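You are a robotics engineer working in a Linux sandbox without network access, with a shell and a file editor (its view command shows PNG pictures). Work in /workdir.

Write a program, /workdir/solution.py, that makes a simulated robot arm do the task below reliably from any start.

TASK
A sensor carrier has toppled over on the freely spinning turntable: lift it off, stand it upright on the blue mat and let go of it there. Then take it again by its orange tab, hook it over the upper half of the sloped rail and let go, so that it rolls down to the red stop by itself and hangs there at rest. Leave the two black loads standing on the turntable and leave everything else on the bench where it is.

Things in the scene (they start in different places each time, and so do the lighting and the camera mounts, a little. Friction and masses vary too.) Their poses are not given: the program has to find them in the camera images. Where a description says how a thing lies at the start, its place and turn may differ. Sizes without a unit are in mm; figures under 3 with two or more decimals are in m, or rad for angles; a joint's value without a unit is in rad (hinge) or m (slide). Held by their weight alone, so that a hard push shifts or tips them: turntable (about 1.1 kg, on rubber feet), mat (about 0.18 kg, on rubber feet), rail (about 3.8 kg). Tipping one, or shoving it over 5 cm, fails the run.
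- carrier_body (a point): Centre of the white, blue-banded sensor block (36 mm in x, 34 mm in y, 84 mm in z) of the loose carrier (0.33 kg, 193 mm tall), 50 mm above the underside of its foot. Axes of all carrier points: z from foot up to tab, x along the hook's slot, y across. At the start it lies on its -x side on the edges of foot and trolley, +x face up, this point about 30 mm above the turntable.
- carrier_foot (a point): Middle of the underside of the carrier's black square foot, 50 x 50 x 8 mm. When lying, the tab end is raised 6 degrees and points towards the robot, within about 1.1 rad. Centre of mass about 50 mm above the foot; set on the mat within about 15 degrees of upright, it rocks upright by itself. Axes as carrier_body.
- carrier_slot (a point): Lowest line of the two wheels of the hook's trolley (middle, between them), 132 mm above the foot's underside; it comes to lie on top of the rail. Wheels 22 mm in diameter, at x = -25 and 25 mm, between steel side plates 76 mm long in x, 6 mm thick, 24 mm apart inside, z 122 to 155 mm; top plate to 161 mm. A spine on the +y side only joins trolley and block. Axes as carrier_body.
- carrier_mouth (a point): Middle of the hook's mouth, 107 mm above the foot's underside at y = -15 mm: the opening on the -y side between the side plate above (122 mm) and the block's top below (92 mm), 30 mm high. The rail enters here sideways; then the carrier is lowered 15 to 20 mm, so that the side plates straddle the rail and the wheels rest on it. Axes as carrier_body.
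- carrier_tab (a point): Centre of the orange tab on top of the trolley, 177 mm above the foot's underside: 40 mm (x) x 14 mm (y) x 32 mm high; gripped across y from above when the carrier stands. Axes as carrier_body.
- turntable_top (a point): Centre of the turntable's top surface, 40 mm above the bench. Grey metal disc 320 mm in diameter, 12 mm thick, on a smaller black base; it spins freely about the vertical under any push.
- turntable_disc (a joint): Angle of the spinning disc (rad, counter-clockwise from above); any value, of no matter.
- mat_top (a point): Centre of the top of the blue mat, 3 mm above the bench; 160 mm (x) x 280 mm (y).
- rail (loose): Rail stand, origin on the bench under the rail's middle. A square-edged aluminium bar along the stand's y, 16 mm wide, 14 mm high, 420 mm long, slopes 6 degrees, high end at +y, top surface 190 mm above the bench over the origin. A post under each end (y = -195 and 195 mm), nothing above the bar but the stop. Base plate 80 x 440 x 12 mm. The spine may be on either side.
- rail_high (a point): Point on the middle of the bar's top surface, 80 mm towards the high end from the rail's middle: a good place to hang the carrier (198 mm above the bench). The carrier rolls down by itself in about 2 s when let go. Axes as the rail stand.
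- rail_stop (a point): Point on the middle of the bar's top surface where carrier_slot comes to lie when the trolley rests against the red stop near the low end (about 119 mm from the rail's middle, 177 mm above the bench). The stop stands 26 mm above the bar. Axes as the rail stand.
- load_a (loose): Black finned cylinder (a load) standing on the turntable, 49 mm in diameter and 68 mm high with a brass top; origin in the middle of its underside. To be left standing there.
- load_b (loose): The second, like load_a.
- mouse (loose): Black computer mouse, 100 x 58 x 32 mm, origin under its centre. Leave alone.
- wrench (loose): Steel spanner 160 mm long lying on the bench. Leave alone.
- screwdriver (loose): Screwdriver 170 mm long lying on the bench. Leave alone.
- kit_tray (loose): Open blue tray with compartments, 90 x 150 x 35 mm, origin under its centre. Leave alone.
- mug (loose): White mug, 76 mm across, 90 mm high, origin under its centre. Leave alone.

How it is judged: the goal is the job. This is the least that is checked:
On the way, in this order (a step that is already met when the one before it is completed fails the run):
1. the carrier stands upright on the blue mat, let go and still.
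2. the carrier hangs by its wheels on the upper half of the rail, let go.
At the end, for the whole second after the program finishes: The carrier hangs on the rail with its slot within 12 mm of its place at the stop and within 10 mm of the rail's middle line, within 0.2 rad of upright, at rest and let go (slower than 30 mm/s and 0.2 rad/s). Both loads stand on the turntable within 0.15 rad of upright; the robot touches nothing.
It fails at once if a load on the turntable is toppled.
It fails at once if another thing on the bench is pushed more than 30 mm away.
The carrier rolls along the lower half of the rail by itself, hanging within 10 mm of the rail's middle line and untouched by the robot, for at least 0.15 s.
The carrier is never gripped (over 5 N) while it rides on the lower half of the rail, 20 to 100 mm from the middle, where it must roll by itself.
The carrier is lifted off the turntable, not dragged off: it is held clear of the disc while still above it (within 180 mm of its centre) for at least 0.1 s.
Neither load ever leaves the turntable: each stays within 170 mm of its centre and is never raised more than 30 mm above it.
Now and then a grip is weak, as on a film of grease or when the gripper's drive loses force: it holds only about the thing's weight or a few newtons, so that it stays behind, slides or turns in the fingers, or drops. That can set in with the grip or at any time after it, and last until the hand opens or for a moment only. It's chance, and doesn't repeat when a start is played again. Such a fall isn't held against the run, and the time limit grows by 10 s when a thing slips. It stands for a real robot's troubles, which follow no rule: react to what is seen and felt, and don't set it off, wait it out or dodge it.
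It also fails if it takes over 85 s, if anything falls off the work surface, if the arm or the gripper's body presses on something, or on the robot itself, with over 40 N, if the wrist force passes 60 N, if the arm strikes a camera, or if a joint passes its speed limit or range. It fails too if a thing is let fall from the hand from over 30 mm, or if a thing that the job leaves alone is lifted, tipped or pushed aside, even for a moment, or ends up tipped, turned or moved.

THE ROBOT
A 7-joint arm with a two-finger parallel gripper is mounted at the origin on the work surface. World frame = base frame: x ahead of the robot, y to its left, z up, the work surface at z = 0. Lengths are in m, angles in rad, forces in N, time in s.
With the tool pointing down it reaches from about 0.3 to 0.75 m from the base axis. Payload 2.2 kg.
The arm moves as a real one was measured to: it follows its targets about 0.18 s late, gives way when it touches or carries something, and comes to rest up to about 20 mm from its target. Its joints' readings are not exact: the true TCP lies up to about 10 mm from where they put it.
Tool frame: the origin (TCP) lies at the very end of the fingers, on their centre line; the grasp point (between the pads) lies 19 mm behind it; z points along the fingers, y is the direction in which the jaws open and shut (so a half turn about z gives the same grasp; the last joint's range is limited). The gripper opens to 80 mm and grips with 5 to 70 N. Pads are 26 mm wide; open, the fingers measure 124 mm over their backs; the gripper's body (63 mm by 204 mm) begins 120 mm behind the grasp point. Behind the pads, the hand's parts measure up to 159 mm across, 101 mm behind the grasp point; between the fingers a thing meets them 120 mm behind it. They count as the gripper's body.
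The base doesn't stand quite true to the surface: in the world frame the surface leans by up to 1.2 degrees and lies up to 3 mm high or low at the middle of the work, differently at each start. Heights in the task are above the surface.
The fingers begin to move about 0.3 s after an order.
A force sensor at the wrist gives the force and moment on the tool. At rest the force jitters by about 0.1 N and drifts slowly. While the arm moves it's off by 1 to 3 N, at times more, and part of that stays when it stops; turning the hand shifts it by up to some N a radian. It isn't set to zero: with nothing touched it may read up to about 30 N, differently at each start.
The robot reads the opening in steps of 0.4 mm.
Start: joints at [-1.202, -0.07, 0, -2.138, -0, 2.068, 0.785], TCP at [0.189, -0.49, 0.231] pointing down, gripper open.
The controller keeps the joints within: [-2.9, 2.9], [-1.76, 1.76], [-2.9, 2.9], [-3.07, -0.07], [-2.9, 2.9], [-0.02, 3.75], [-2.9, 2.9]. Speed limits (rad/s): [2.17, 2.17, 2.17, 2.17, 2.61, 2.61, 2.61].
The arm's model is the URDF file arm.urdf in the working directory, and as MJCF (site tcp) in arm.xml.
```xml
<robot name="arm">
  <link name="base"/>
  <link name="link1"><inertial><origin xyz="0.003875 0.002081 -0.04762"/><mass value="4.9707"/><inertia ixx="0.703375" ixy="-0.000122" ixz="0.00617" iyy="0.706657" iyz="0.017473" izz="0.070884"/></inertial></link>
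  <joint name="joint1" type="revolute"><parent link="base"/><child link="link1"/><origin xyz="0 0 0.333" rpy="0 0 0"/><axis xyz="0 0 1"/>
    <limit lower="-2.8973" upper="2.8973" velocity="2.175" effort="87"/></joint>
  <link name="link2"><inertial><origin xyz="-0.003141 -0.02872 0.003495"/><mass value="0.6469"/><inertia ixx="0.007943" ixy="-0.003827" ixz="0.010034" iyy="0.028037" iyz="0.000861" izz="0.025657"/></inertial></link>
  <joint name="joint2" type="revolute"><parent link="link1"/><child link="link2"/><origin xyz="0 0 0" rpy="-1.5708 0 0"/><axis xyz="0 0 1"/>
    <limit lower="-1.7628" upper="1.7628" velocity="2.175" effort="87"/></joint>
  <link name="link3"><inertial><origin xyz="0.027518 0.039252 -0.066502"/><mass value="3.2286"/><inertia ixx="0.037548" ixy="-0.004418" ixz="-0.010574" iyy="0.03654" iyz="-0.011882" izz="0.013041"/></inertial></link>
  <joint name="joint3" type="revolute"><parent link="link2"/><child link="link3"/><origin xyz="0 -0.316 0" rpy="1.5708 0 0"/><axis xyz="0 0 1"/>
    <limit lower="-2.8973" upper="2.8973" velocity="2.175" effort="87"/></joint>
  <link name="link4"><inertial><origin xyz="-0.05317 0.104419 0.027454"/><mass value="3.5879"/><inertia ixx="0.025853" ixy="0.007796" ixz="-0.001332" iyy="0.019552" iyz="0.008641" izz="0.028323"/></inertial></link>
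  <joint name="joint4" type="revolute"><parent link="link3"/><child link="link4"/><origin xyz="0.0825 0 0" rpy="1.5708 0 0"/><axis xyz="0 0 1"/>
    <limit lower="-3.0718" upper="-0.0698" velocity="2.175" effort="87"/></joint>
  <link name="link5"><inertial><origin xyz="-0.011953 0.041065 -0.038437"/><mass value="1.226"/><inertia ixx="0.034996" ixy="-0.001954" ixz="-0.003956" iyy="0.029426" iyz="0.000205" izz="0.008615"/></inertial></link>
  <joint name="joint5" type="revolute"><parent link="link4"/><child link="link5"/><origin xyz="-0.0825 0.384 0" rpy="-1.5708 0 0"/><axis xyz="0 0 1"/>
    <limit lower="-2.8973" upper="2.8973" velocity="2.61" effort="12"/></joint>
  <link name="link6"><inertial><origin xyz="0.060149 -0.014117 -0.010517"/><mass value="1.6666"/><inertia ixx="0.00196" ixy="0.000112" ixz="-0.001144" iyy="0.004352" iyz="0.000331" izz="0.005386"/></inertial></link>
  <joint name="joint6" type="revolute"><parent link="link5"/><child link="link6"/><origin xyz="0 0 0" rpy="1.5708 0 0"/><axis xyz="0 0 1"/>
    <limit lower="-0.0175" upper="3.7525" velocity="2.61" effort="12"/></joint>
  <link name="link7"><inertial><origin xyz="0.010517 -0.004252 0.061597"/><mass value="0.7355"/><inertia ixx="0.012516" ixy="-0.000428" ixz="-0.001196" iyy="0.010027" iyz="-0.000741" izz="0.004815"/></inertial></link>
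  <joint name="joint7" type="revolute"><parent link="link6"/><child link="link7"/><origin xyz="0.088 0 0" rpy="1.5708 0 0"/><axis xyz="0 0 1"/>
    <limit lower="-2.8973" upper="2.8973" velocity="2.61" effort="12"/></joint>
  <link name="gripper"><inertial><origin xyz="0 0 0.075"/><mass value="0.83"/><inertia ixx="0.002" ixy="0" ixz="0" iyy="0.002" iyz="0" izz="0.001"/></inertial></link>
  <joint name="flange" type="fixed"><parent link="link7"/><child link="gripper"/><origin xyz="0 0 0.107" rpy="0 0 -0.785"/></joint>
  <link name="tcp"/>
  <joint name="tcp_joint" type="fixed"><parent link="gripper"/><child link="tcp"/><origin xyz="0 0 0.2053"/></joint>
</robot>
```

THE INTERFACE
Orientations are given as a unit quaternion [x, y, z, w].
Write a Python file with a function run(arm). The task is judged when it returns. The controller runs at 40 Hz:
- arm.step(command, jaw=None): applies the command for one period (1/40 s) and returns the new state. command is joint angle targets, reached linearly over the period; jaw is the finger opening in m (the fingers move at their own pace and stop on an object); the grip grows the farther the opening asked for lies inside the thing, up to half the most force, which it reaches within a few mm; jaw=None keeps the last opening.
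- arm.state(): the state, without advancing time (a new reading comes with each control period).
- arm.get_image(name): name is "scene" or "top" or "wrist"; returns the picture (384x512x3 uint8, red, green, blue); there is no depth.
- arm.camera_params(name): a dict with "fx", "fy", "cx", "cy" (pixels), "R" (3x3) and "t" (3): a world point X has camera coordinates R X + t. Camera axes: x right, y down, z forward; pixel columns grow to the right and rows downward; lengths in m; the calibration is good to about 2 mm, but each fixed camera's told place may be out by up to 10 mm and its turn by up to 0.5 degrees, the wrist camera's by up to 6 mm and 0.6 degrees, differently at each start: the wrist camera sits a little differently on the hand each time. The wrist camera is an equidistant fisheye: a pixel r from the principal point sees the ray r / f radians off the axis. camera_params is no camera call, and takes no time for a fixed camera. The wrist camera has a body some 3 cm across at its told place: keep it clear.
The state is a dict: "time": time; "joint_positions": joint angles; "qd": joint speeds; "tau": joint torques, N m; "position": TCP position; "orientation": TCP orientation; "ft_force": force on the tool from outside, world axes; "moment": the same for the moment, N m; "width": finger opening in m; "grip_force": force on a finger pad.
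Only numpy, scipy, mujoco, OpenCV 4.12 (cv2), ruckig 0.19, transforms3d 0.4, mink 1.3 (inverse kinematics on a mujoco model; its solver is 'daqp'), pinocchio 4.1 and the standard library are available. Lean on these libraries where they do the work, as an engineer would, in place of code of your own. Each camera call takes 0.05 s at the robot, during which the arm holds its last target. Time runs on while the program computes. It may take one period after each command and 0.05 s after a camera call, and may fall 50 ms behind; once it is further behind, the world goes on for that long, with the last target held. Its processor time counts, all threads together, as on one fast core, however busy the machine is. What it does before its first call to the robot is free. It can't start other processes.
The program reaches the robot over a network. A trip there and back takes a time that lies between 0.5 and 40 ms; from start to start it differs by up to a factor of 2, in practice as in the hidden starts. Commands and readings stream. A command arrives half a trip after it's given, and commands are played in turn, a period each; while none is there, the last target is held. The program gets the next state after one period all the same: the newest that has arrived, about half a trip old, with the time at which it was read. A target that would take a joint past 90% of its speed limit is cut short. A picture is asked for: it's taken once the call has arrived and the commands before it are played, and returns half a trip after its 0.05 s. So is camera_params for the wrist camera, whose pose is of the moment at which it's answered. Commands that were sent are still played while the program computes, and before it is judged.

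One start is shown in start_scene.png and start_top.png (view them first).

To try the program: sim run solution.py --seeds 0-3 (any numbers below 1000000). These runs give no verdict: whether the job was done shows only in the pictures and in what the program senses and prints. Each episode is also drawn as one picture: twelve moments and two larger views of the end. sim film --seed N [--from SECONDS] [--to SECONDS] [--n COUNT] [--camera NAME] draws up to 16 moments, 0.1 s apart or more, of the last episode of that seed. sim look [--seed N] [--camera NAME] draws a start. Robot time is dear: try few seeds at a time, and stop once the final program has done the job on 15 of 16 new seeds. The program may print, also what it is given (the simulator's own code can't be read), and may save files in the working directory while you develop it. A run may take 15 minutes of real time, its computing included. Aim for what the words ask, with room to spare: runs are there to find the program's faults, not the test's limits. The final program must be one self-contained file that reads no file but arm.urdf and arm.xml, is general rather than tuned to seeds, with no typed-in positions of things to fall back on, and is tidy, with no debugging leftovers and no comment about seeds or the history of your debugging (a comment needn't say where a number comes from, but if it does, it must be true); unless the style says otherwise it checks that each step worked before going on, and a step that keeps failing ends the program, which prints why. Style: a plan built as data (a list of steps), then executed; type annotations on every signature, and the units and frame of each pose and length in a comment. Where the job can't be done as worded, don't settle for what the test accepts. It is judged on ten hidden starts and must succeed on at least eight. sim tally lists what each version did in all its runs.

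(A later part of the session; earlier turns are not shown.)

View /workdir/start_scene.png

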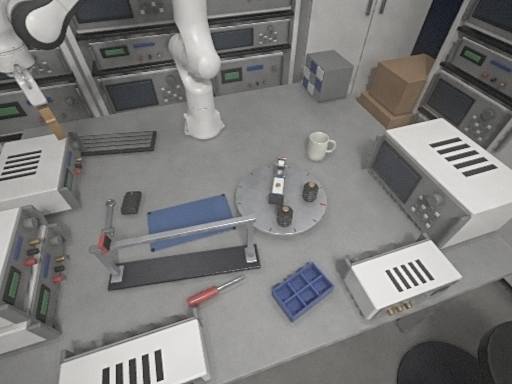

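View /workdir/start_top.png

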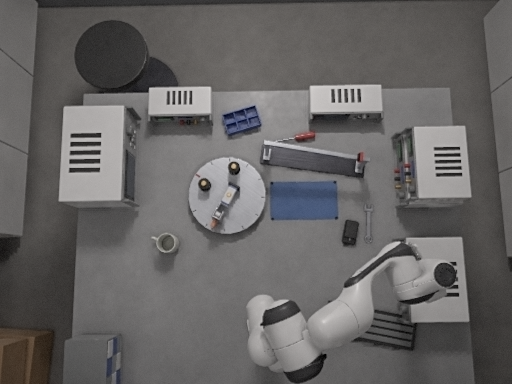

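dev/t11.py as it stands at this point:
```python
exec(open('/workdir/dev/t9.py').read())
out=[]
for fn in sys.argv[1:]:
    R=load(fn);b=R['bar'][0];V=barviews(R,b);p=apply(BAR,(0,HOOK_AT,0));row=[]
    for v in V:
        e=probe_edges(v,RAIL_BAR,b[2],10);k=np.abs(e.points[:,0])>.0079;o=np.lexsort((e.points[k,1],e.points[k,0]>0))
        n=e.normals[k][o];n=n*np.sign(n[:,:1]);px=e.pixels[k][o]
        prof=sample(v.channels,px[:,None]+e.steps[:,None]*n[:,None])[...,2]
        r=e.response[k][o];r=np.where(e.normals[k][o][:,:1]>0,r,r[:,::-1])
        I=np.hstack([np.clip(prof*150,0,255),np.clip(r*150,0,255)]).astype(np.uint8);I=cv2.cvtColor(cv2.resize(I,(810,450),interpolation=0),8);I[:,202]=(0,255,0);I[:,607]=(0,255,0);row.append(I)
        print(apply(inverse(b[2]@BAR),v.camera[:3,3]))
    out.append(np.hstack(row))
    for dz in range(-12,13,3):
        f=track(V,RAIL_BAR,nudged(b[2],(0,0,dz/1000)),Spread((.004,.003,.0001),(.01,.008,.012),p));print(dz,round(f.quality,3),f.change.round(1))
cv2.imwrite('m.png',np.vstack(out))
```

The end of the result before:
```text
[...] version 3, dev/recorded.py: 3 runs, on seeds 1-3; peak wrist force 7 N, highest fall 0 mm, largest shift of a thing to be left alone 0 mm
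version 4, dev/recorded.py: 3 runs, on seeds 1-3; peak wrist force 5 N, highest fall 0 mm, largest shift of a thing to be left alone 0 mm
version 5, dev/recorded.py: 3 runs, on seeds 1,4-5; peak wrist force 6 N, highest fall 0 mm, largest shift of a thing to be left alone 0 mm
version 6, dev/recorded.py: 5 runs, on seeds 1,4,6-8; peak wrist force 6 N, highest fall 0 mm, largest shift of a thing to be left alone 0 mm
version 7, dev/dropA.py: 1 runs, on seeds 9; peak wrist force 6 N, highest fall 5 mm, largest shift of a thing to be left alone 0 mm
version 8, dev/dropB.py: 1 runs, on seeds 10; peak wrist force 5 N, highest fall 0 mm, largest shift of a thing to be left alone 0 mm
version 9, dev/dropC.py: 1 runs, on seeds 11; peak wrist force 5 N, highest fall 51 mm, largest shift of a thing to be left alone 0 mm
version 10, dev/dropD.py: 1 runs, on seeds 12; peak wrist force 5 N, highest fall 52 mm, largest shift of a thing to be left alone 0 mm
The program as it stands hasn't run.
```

```bash
cd /workdir && python dev/ls.py data/run_223038997.pkl | tail -12; cat dev/show.py dev/ls.py; ls -t data/*.pkl | head -20
```

```text
25 take E t=62.0 q=0.72 [ -0.7  -0.  163. ] [-1.  0. -0.] [ 0.002  0.    -1.   ]
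26 watch_it_roll R t=73.0 q=0.36 [ 609.9 -251.8   -3.7] [ 1.   -0.01  0.  ] [-0.003  0.006  1.   ]
27 watch_it_roll T t=73.0 q=0.65 [ 607.5 -342.    45.5] [0.01 1.   0.1 ] [-0.    -0.097  0.995]
28 measure_loose T t=73.8 q=0.65 [ 606.9 -342.9   46.4] [0.01 1.   0.09] [ 0.002 -0.09   0.996]
29 watch_it_roll R t=74.8 q=0.35 [ 610.1 -251.9   -3.5] [ 1.   -0.01  0.  ] [-0.003  0.006  1.   ]
30 watch_it_roll T t=74.8 q=0.64 [ 607.7 -342.    45.5] [0.01 1.   0.1 ] [-0.    -0.096  0.995]
31 measure_loose T t=75.6 q=0.67 [ 606.9 -343.1   46.2] [0.01 1.   0.09] [ 0.002 -0.089  0.996]
32 watch_it_roll R t=76.5 q=0.34 [ 610.  -251.9   -3.4] [ 1.   -0.01  0.  ] [-0.003  0.006  1.   ]
33 watch_it_roll T t=76.5 q=0.65 [ 607.7 -342.    45.6] [0.01 1.   0.1 ] [-0.001 -0.097  0.995]
34 measure_loose T t=77.3 q=0.66 [ 607.  -342.9   46.2] [0.01 1.   0.09] [ 0.001 -0.09   0.996]
35 watch_it_roll R t=78.2 q=0.35 [ 609.9 -252.    -3.3] [ 1.   -0.01  0.  ] [-0.003  0.006  1.   ]
36 watch_it_roll T t=78.2 q=0.65 [ 607.7 -341.8   46.1] [0.01 1.   0.1 ] [-0.002 -0.097  0.995]
import sys,pickle,glob,os
exec(open('/workdir/solution.py').read())
exec('def tool'+open('/workdir/dev/lib.py').read().split('def tool')[1])
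np.set_printoptions(precision=3,suppress=True,linewidth=150)
def load(f):
    return pickle.load(open(f,'rb'))
def getview(R,fit):
    n,im,c,s=R['shots'][fit[0]];v=View.of(im,c,n=='wrist')
    if n=='wrist':
        first=[f for f in R['fits'] if R['shots'][f[0]][0]=='wrist'][0];n0,i0,c0,s0=R['shots'][first[0]]
        M=inverse(tool(s0))@first[3]@inverse(inverse(tool(s0))@View.of(i0,c0,True).camera)
        l=v.rebased(tool(s));v=replace(v,usable=hand_mask(replace(l,camera=M@l.camera),s['width']))
    return replace(v,camera=fit[3])
SH=dict(C=CARRIER,E=CARRIER_ENDS,T=CARRIER_TOP,R=RAIL,M=MAT)
if sys.argv[0].endswith('show.py'):
    R=load(sys.argv[1] if sys.argv[1]!='-' else max(glob.glob('data/run*'),key=os.path.getmtime));out=[]
    idx=[int(a) for a in sys.argv[2:]] or range(len(R['fits']))
    big=len(idx)<=6
    for i in idx:
        f=R['fits'][i];v=getview(R,f);im=R['shots'][f[0]][1]
        try: I=draw(im,v,[(SH[f[2]],f[4])],4 if big and f[2] in 'CTE' else 2,(900,700) if big else (480,440))
        except Exception: I=cv2.resize(im[...,::-1],(900,700) if big else (480,440))
        cv2.putText(I,f"{i} {f[1]} {f[5]:.2f} t={R['shots'][f[0]][3]['time']:.1f}",(5,20),0,.6,(0,255,255),2);out.append(I)
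    n=2 if big else 4
    while len(out)%n: out.append(out[0]*0)
    cv2.imwrite('m.png',np.vstack([np.hstack(out[i:i+n]) for i in range(0,len(out),n)]))
import sys; exec(open('/workdir/dev/show.py').read())
R=load(sys.argv[1])
for i,f in enumerate(R['fits']):
    e=f[4][:3,3]*1000
    print(i,f[1],f[2],'t=%.1f q=%.2f'%(R['shots'][f[0]][3]['time'],f[5]),e.round(1),f[4][:3,0].round(2),f[4][:3,2].round(3))
data/run_223125520.pkl
data/run_223038997.pkl
data/run_222940211.pkl
data/run_222870989.pkl
data/run_222776991.pkl
data/run_222757829.pkl
data/run_222737624.pkl
data/run_222734606.pkl
data/run_222732122.pkl
data/run_222568091.pkl
data/run_222558735.pkl
data/run_222547099.pkl
data/run_222274621.pkl
data/run_222221648.pkl
data/run_222220369.pkl
data/run_222002753.pkl
data/run_221695259.pkl
data/probe_20941570.pkl
```

```bash
cd /workdir && python dev/ls.py data/run_223038997.pkl | head -6; python dev/show.py data/run_223038997.pkl 4 26 27 29
```

View /workdir/m.png

```text
0 survey M t=0.1 q=0.85 [ 408.5 -161.8   -1.5] [-1. -0.  0.] [ 0.002 -0.002  1.   ]
1 survey R t=0.1 q=0.81 [ 599.8 -227.3   -0.3] [ 1.   -0.01  0.01] [-0.013  0.003  1.   ]
2 survey M t=3.3 q=0.80 [ 417.8 -181.9   -1.6] [-1.    0.01 -0.  ] [-0.002  0.003  1.   ]
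3 survey R t=3.3 q=0.74 [ 609.5 -251.7   -0.5] [ 1.   -0.01  0.  ] [-0.004  0.004  1.   ]
4 find C t=5.4 q=0.61 [576.5 215.2  66.9] [ 0.05 -0.07  1.  ] [-0.76   0.644  0.083]
5 find T t=5.4 q=0.00 [ 607.8 -356.1   46.3] [0.01 0.99 0.1 ] [-0.005 -0.1    0.995]
```

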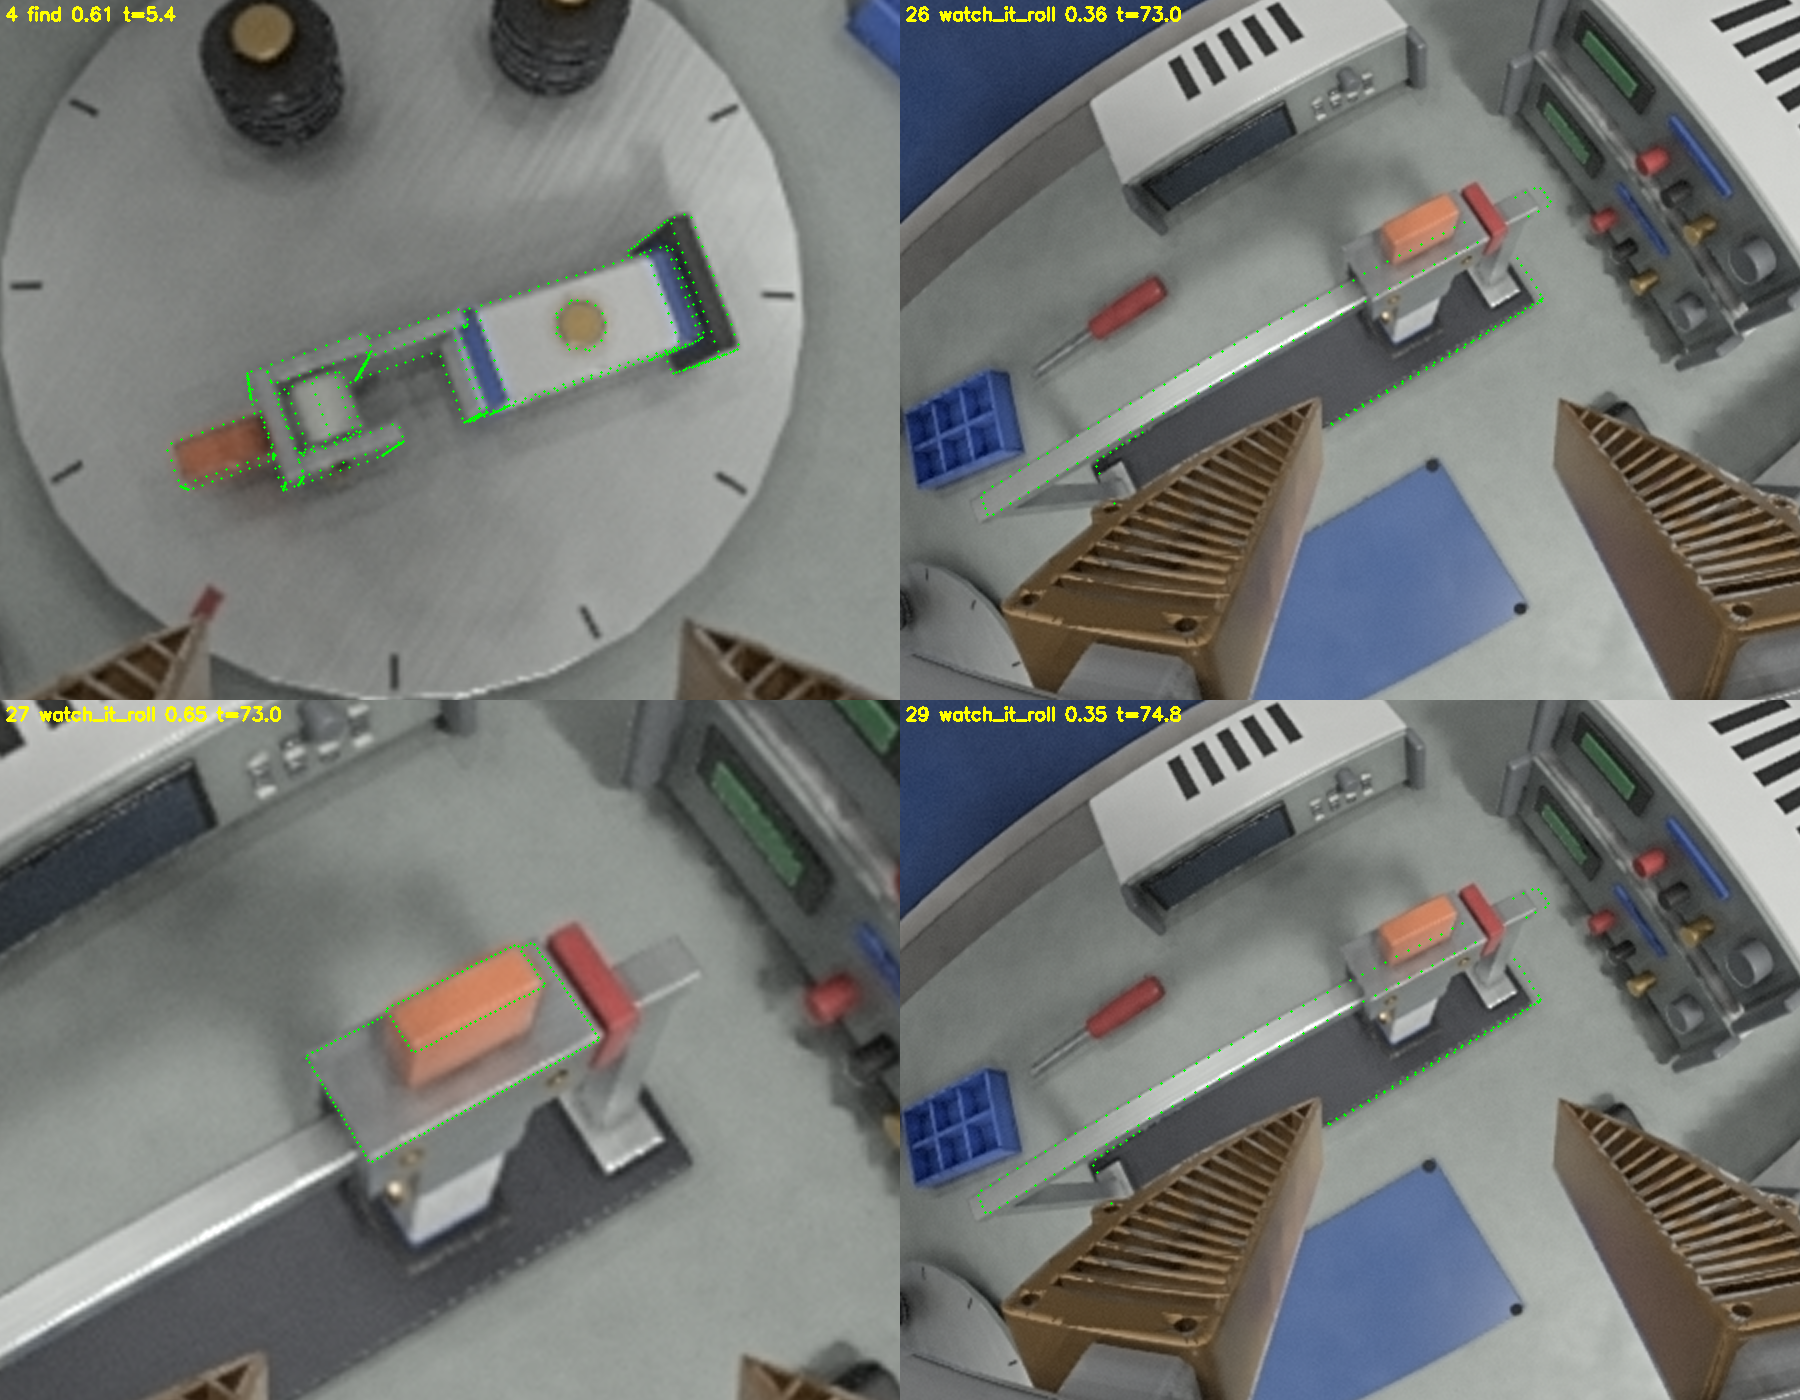

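```bash
cd /workdir && cat > dev/t11.py <<'E'
import sys; exec(open('/workdir/dev/show.py').read())
STOP=Shape([(WARM,RAIL.solids[2])],spacing=0.0015)
STOP=STOP.with_edges(apply(inverse(BAR),STOP.edge_points)[:,2]>0.0259)
out=[]
for f in sorted(glob.glob('data/run_22*.pkl')):
    R=load(f); fs=[x for x in R['fits'] if x[1]=='watch_it_roll']
    if len(fs)<2: continue
    r,c=fs[:2]; v=getview(R,r)
    s=track([v],STOP,r[4],Spread((0.003,0.012,0.002),(0.001,0.001,0.002)))
    g=lambda rail:(apply(inverse(rail@BAR)@c[4],SLOT)*1000-(0,STOP_AT*1000,0)).round(1)
    print(f,'rail q %.2f'%r[5],g(r[4]),'stop q %.2f'%s.quality,g(s.pose),'car q %.2f'%c[5])
    out.append(draw(R['shots'][r[0]][1],v,[(STOP,s.pose),(CARRIER_TOP,c[4])],5,(450,400)))
while len(out)%4: out.append(out[0]*0)
cv2.imwrite('m.png',np.vstack([np.hstack(out[i:i+4]) for i in range(0,len(out),4)]))
E
python dev/t11.py
```

View /workdir/m.png

```text
data/run_221695259.pkl rail q 0.12 [ -0.4 115.3 -58.5] stop q 0.00 [ -0.4 115.3 -58.5] car q 0.19
data/run_222220369.pkl rail q 0.43 [ 0.5  0.4 -1.7] stop q 0.43 [-0.5  0.2 -1.7] car q 0.34
data/run_222221648.pkl rail q 0.44 [-0.8 -2.  -3.9] stop q 0.39 [-0.6 -1.2 -3.9] car q 0.25
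data/run_222547099.pkl rail q 0.28 [ 3.8  4.3 -2.7] stop q 0.38 [ 0.9 -0.4 -2.5] car q 0.59
data/run_222558735.pkl rail q 0.54 [ 3.1 -1.1 -2.6] stop q 0.55 [ 4.   0.5 -2.6] car q 0.69
data/run_222732122.pkl rail q 0.33 [-1.8 -0.4 -1.7] stop q 0.46 [-2.3  0.4 -1.8] car q 0.57
data/run_222734606.pkl rail q 0.46 [0.6 3.4 1.2] stop q 0.46 [-0.   2.2  1.1] car q 0.74
data/run_222737624.pkl rail q 0.55 [ 1.8  2.4 -0.6] stop q 0.40 [ 0.9  2.6 -0.8] car q 0.49
data/run_222757829.pkl rail q 0.36 [ 7.3  3.9 -0.2] stop q 0.39 [ 3.3  2.7 -0.7] car q 0.55
data/run_222776991.pkl rail q 0.56 [0.6 3.5 1.6] stop q 0.46 [-0.3  2.9  1.5] car q 0.72
data/run_222870989.pkl rail q 0.49 [1.6 7.  0.5] stop q 0.36 [0.3 4.4 0.7] car q 0.61
data/run_222940211.pkl rail q 0.48 [2.9 1.7 0.9] stop q 0.41 [0.9 2.7 0.4] car q 0.61
data/run_223038997.pkl rail q 0.36 [-0.4 14.5  0.9] stop q 0.39 [-1.5  3.8  1.9] car q 0.65
data/run_223125520.pkl rail q 0.55 [ 2.4  1.2 -2.5] stop q 0.40 [ 2.3  0.2 -2.4] car q 0.65
```

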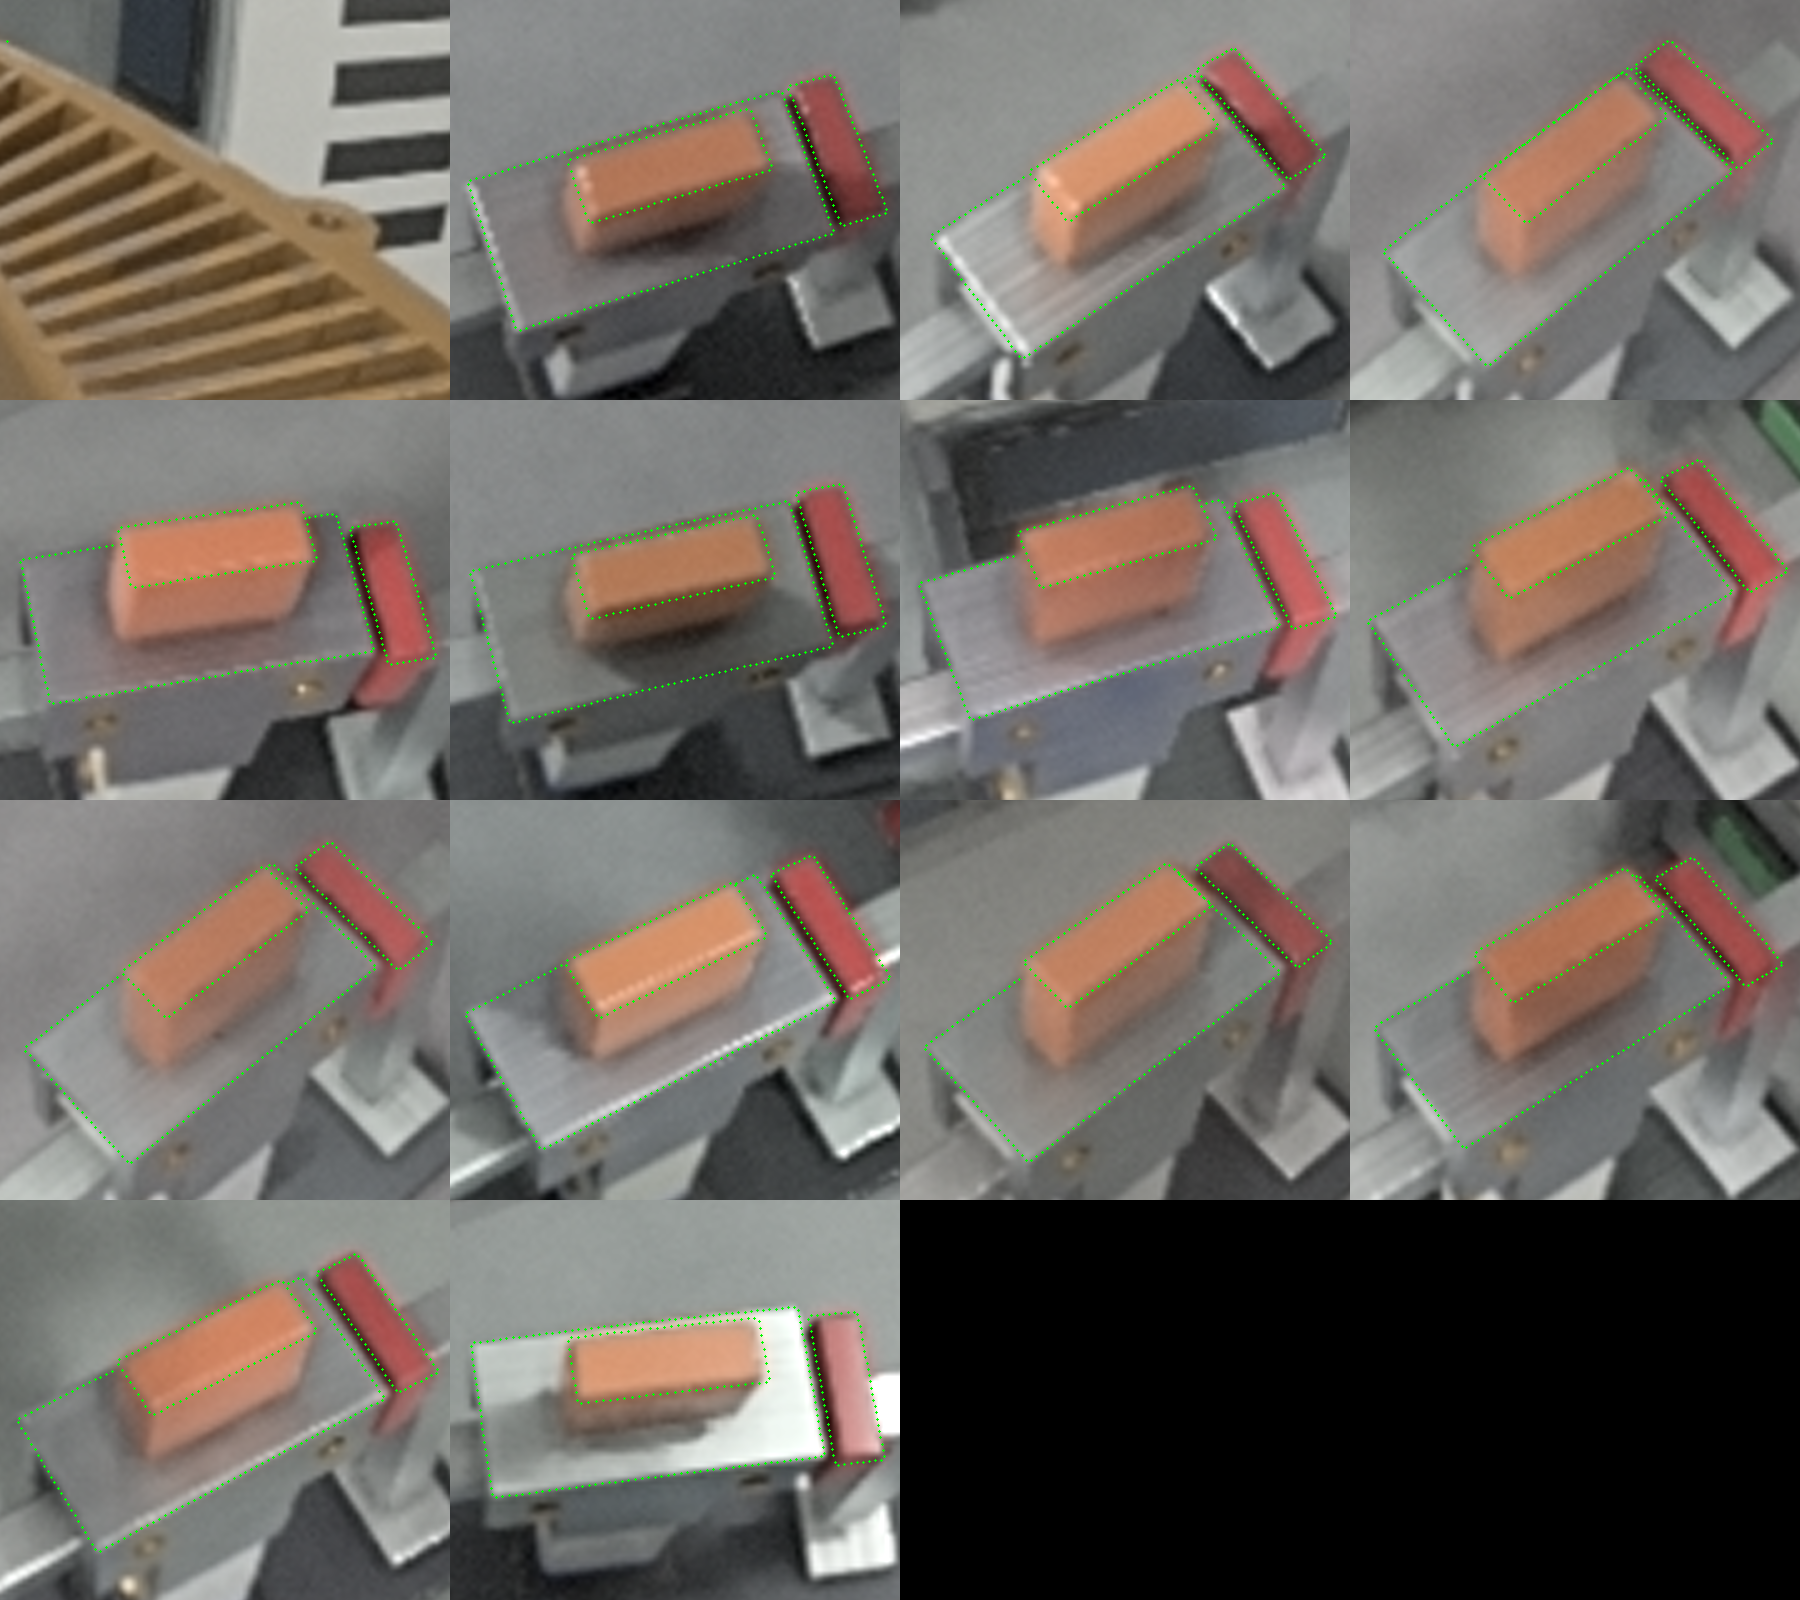

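```bash
cd /workdir && sed -i 's/s=track(\[v\],STOP,r\[4\],Spread((0.003,0.012,0.002)/s=track([v],STOP,r[6],Spread((0.007,0.012,0.002)/' dev/t11.py && python dev/t11.py; python dev/ls.py data/run_223125520.pkl
```

```text
data/run_221695259.pkl rail q 0.12 [ -0.4 115.3 -58.5] stop q 0.00 [ -0.2 114.9 -58.3] car q 0.19
data/run_222220369.pkl rail q 0.43 [ 0.5  0.4 -1.7] stop q 0.43 [-0.5 -0.1 -2.4] car q 0.34
data/run_222221648.pkl rail q 0.44 [-0.8 -2.  -3.9] stop q 0.39 [-0.6 -1.1 -3.6] car q 0.25
data/run_222547099.pkl rail q 0.28 [ 3.8  4.3 -2.7] stop q 0.39 [ 0.5 -0.2 -2.3] car q 0.59
data/run_222558735.pkl rail q 0.54 [ 3.1 -1.1 -2.6] stop q 0.56 [ 3.7  0.9 -1.6] car q 0.69
data/run_222732122.pkl rail q 0.33 [-1.8 -0.4 -1.7] stop q 0.46 [-2.7  0.4 -1.7] car q 0.57
data/run_222734606.pkl rail q 0.46 [0.6 3.4 1.2] stop q 0.46 [-0.2  2.   0.7] car q 0.74
data/run_222737624.pkl rail q 0.55 [ 1.8  2.4 -0.6] stop q 0.41 [ 0.3  3.  -0. ] car q 0.49
data/run_222757829.pkl rail q 0.36 [ 7.3  3.9 -0.2] stop q 0.42 [ 2.4  3.  -0.2] car q 0.55
data/run_222776991.pkl rail q 0.56 [0.6 3.5 1.6] stop q 0.47 [-0.5  3.2  2. ] car q 0.72
data/run_222870989.pkl rail q 0.49 [1.6 7.  0.5] stop q 0.36 [-0.1  4.7  1.1] car q 0.61
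data/run_222940211.pkl rail q 0.48 [2.9 1.7 0.9] stop q 0.42 [0.3 3.2 1.4] car q 0.61
data/run_223038997.pkl rail q 0.36 [-0.4 14.5  0.9] stop q 0.39 [-1.7  4.1  2.3] car q 0.65
data/run_223125520.pkl rail q 0.55 [ 2.4  1.2 -2.5] stop q 0.40 [ 2.7 -0.  -3. ] car q 0.65
0 survey M t=0.1 q=0.83 [ 414.1 -192.1   -0.8] [ 1. -0. -0.] [ 0.002 -0.001  1.   ]
1 survey R t=0.1 q=0.78 [624.1 -87.2   0.9] [ 0.98 -0.2   0.01] [-0.012  0.003  1.   ]
2 survey M t=3.4 q=0.82 [ 408.1 -217.9    5.1] [-1.    0.02 -0.  ] [-0.005  0.008  1.   ]
3 survey R t=3.4 q=0.57 [ 620.  -114.5    6.1] [ 0.98 -0.21  0.01] [-0.008  0.009  1.   ]
4 find C t=5.3 q=0.54 [642.6 274.1  65.8] [0.07 0.07 1.  ] [-0.767 -0.634  0.096]
5 find T t=5.3 q=0.00 [ 597.6 -216.2   53.1] [0.21 0.97 0.1 ] [-0.03  -0.093  0.995]
6 measure_loose C t=10.7 q=0.66 [637.8 283.3  66.3] [0.05 0.07 1.  ] [-0.759 -0.645  0.086]
7 measure_loose C t=11.9 q=0.62 [637.6 283.5  66.1] [0.05 0.07 1.  ] [-0.759 -0.645  0.083]
8 block_has_moved C t=14.9 q=0.61 [34.3 -0.3 12.7] [ 0.64 -0.   -0.77] [-0.767  0.001 -0.642]
9 block_has_moved C t=17.7 q=0.50 [34.8 -0.4 12.5] [ 0.64 -0.   -0.77] [-0.766  0.002 -0.643]
10 stand_on_mat C t=21.0 q=0.39 [ 389.7 -219.9    7. ] [ 0.5   0.86 -0.  ] [-0.018  0.013  1.   ]
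11 measure_loose T t=23.8 q=0.76 [ 380.7 -221.8    4.8] [ 0.52  0.86 -0.01] [-0.008  0.014  1.   ]
12 measure_loose T t=24.7 q=0.72 [ 381.4 -220.9    1.8] [ 0.52  0.86 -0.01] [-0.009  0.014  1.   ]
13 take E t=27.6 q=0.76 [  1.4   0.  163.5] [1. 0. 0.] [ 0.001 -0.    -1.   ]
14 measure_loose C t=34.4 q=0.00 [ 380.8 -220.     4.5] [ 0.52  0.86 -0.  ] [-0.005  0.008  1.   ]
15 find C t=36.2 q=0.18 [ 299.2 -499.8   25.9] [ 0.05  0.09 -0.99] [0.517 0.85  0.105]
16 find T t=36.2 q=0.03 [ 600.2 -212.6   50.5] [0.2  0.98 0.09] [-0.029 -0.09   0.995]
17 find C t=38.4 q=0.15 [999.4 389.   26.5] [0.1  0.03 0.99] [-0.95  -0.293  0.108]
18 find T t=38.4 q=0.06 [ 588.1 -215.1   51.4] [0.19 0.98 0.09] [-0.027 -0.091  0.995]
19 find C t=40.4 q=0.57 [536.1   5.   25.2] [-0.65 -0.76  0.  ] [-0.762  0.644 -0.071]
20 find T t=40.4 q=0.00 [ 595.9 -211.7   49.7] [0.2  0.98 0.09] [-0.029 -0.091  0.995]
21 measure_loose C t=44.9 q=0.47 [540.6  29.9  26.2] [-0.62 -0.78  0.  ] [-0.781  0.619 -0.082]
22 measure_loose C t=46.0 q=0.51 [540.4  30.   26.8] [-0.62 -0.78  0.  ] [-0.78   0.621 -0.082]
23 block_has_moved C t=48.9 q=0.48 [31.4 -0.1 14.4] [-0.  1.  0.] [-0.765  0.    -0.644]
24 block_has_moved C t=53.4 q=0.42 [32.3 -0.1 14.1] [0. 1. 0.] [-0.766  0.    -0.643]
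25 block_has_moved C t=53.4 q=0.41 [32.4 -0.1 13.8] [-0.  1.  0.] [-0.766 -0.    -0.643]
26 block_has_moved C t=53.4 q=0.41 [32.3 -0.1 13.8] [-0.  1.  0.] [-0.762 -0.    -0.647]
27 stand_on_mat C t=57.1 q=0.38 [ 390.  -219.7    7.8] [ 0.86 -0.51  0.02] [-0.012  0.017  1.   ]
28 measure_loose C t=60.5 q=0.42 [ 379.5 -229.2    8. ] [ 0.85 -0.52  0.01] [0.007 0.038 0.999]
29 measure_loose T t=63.1 q=0.73 [ 380.7 -221.7    4.9] [-0.83  0.55 -0.01] [0.001 0.013 1.   ]
30 measure_loose T t=64.0 q=0.73 [ 381.1 -220.     3. ] [-0.83  0.56 -0.01] [-0.002  0.011  1.   ]
31 take E t=66.9 q=0.75 [ -1.5  -0.  163. ] [-1.  0. -0.] [ 0.003  0.    -1.   ]
32 watch_it_roll R t=78.1 q=0.55 [ 620.  -110.8    4.3] [ 0.98 -0.21  0.01] [-0.008  0.013  1.   ]
33 watch_it_roll T t=78.1 q=0.65 [ 601.3 -212.8   49.3] [0.2  0.98 0.09] [-0.034 -0.08   0.996]
```

```bash
cd /workdir && python dev/show.py data/run_223125520.pkl 3 15 17 19 21 22
```

View /workdir/m.png

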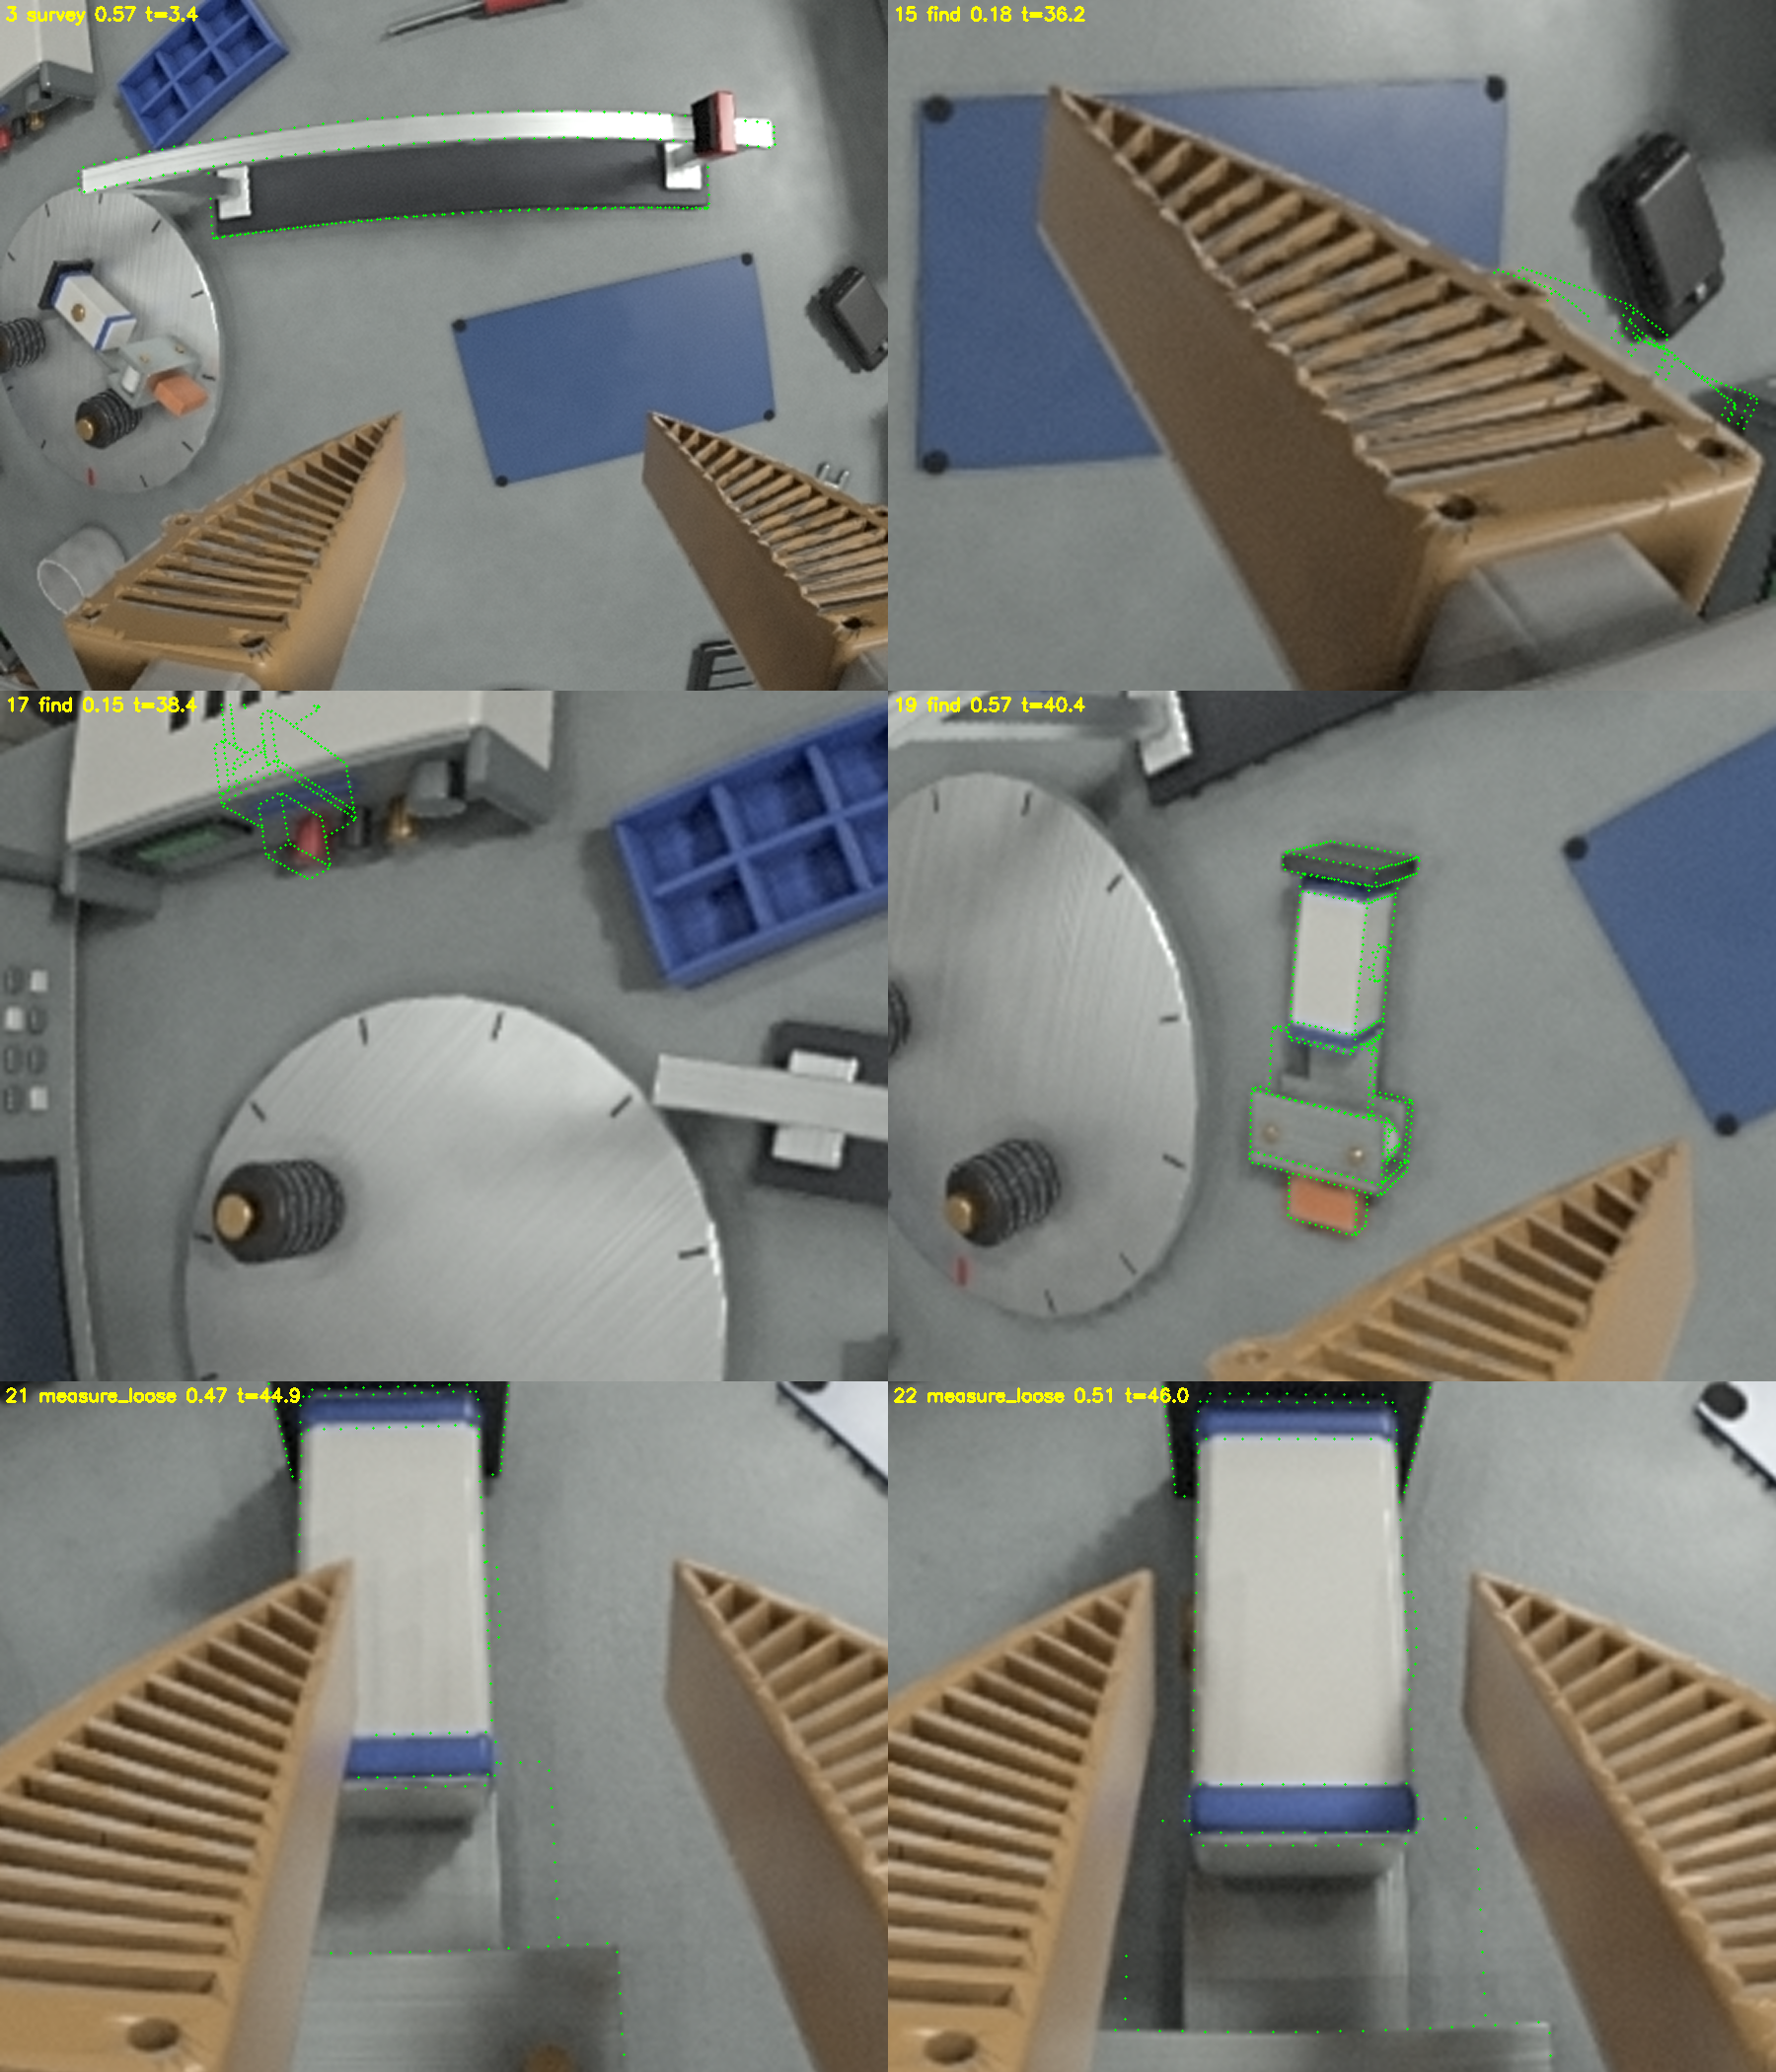

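```bash
cd /workdir && cat > dev/t12.py <<'E'
import sys; exec(open('/workdir/dev/show.py').read())
R=load(sys.argv[1]); out=[]
for i in sys.argv[2:]:
    f=R['fits'][int(i)]; s=R['shots'][f[0]]; print(s[3]['time'],s[3]['position']); out.append(cv2.resize(s[1][...,::-1],None,fx=1.6,fy=1.6))
while len(out)%2: out.append(out[0]*0)
cv2.imwrite('m.png',np.vstack([np.hstack(out[i:i+2]) for i in range(0,len(out),2)]))
E
python dev/t12.py data/run_223125520.pkl 14 15 17 19
```

View /workdir/m.png

```text
34.35 [ 0.599 -0.03   0.322]
36.2417 [ 0.501 -0.014  0.281]
38.4 [ 0.563 -0.015  0.38 ]
40.4167 [ 0.366 -0.196  0.364]
```

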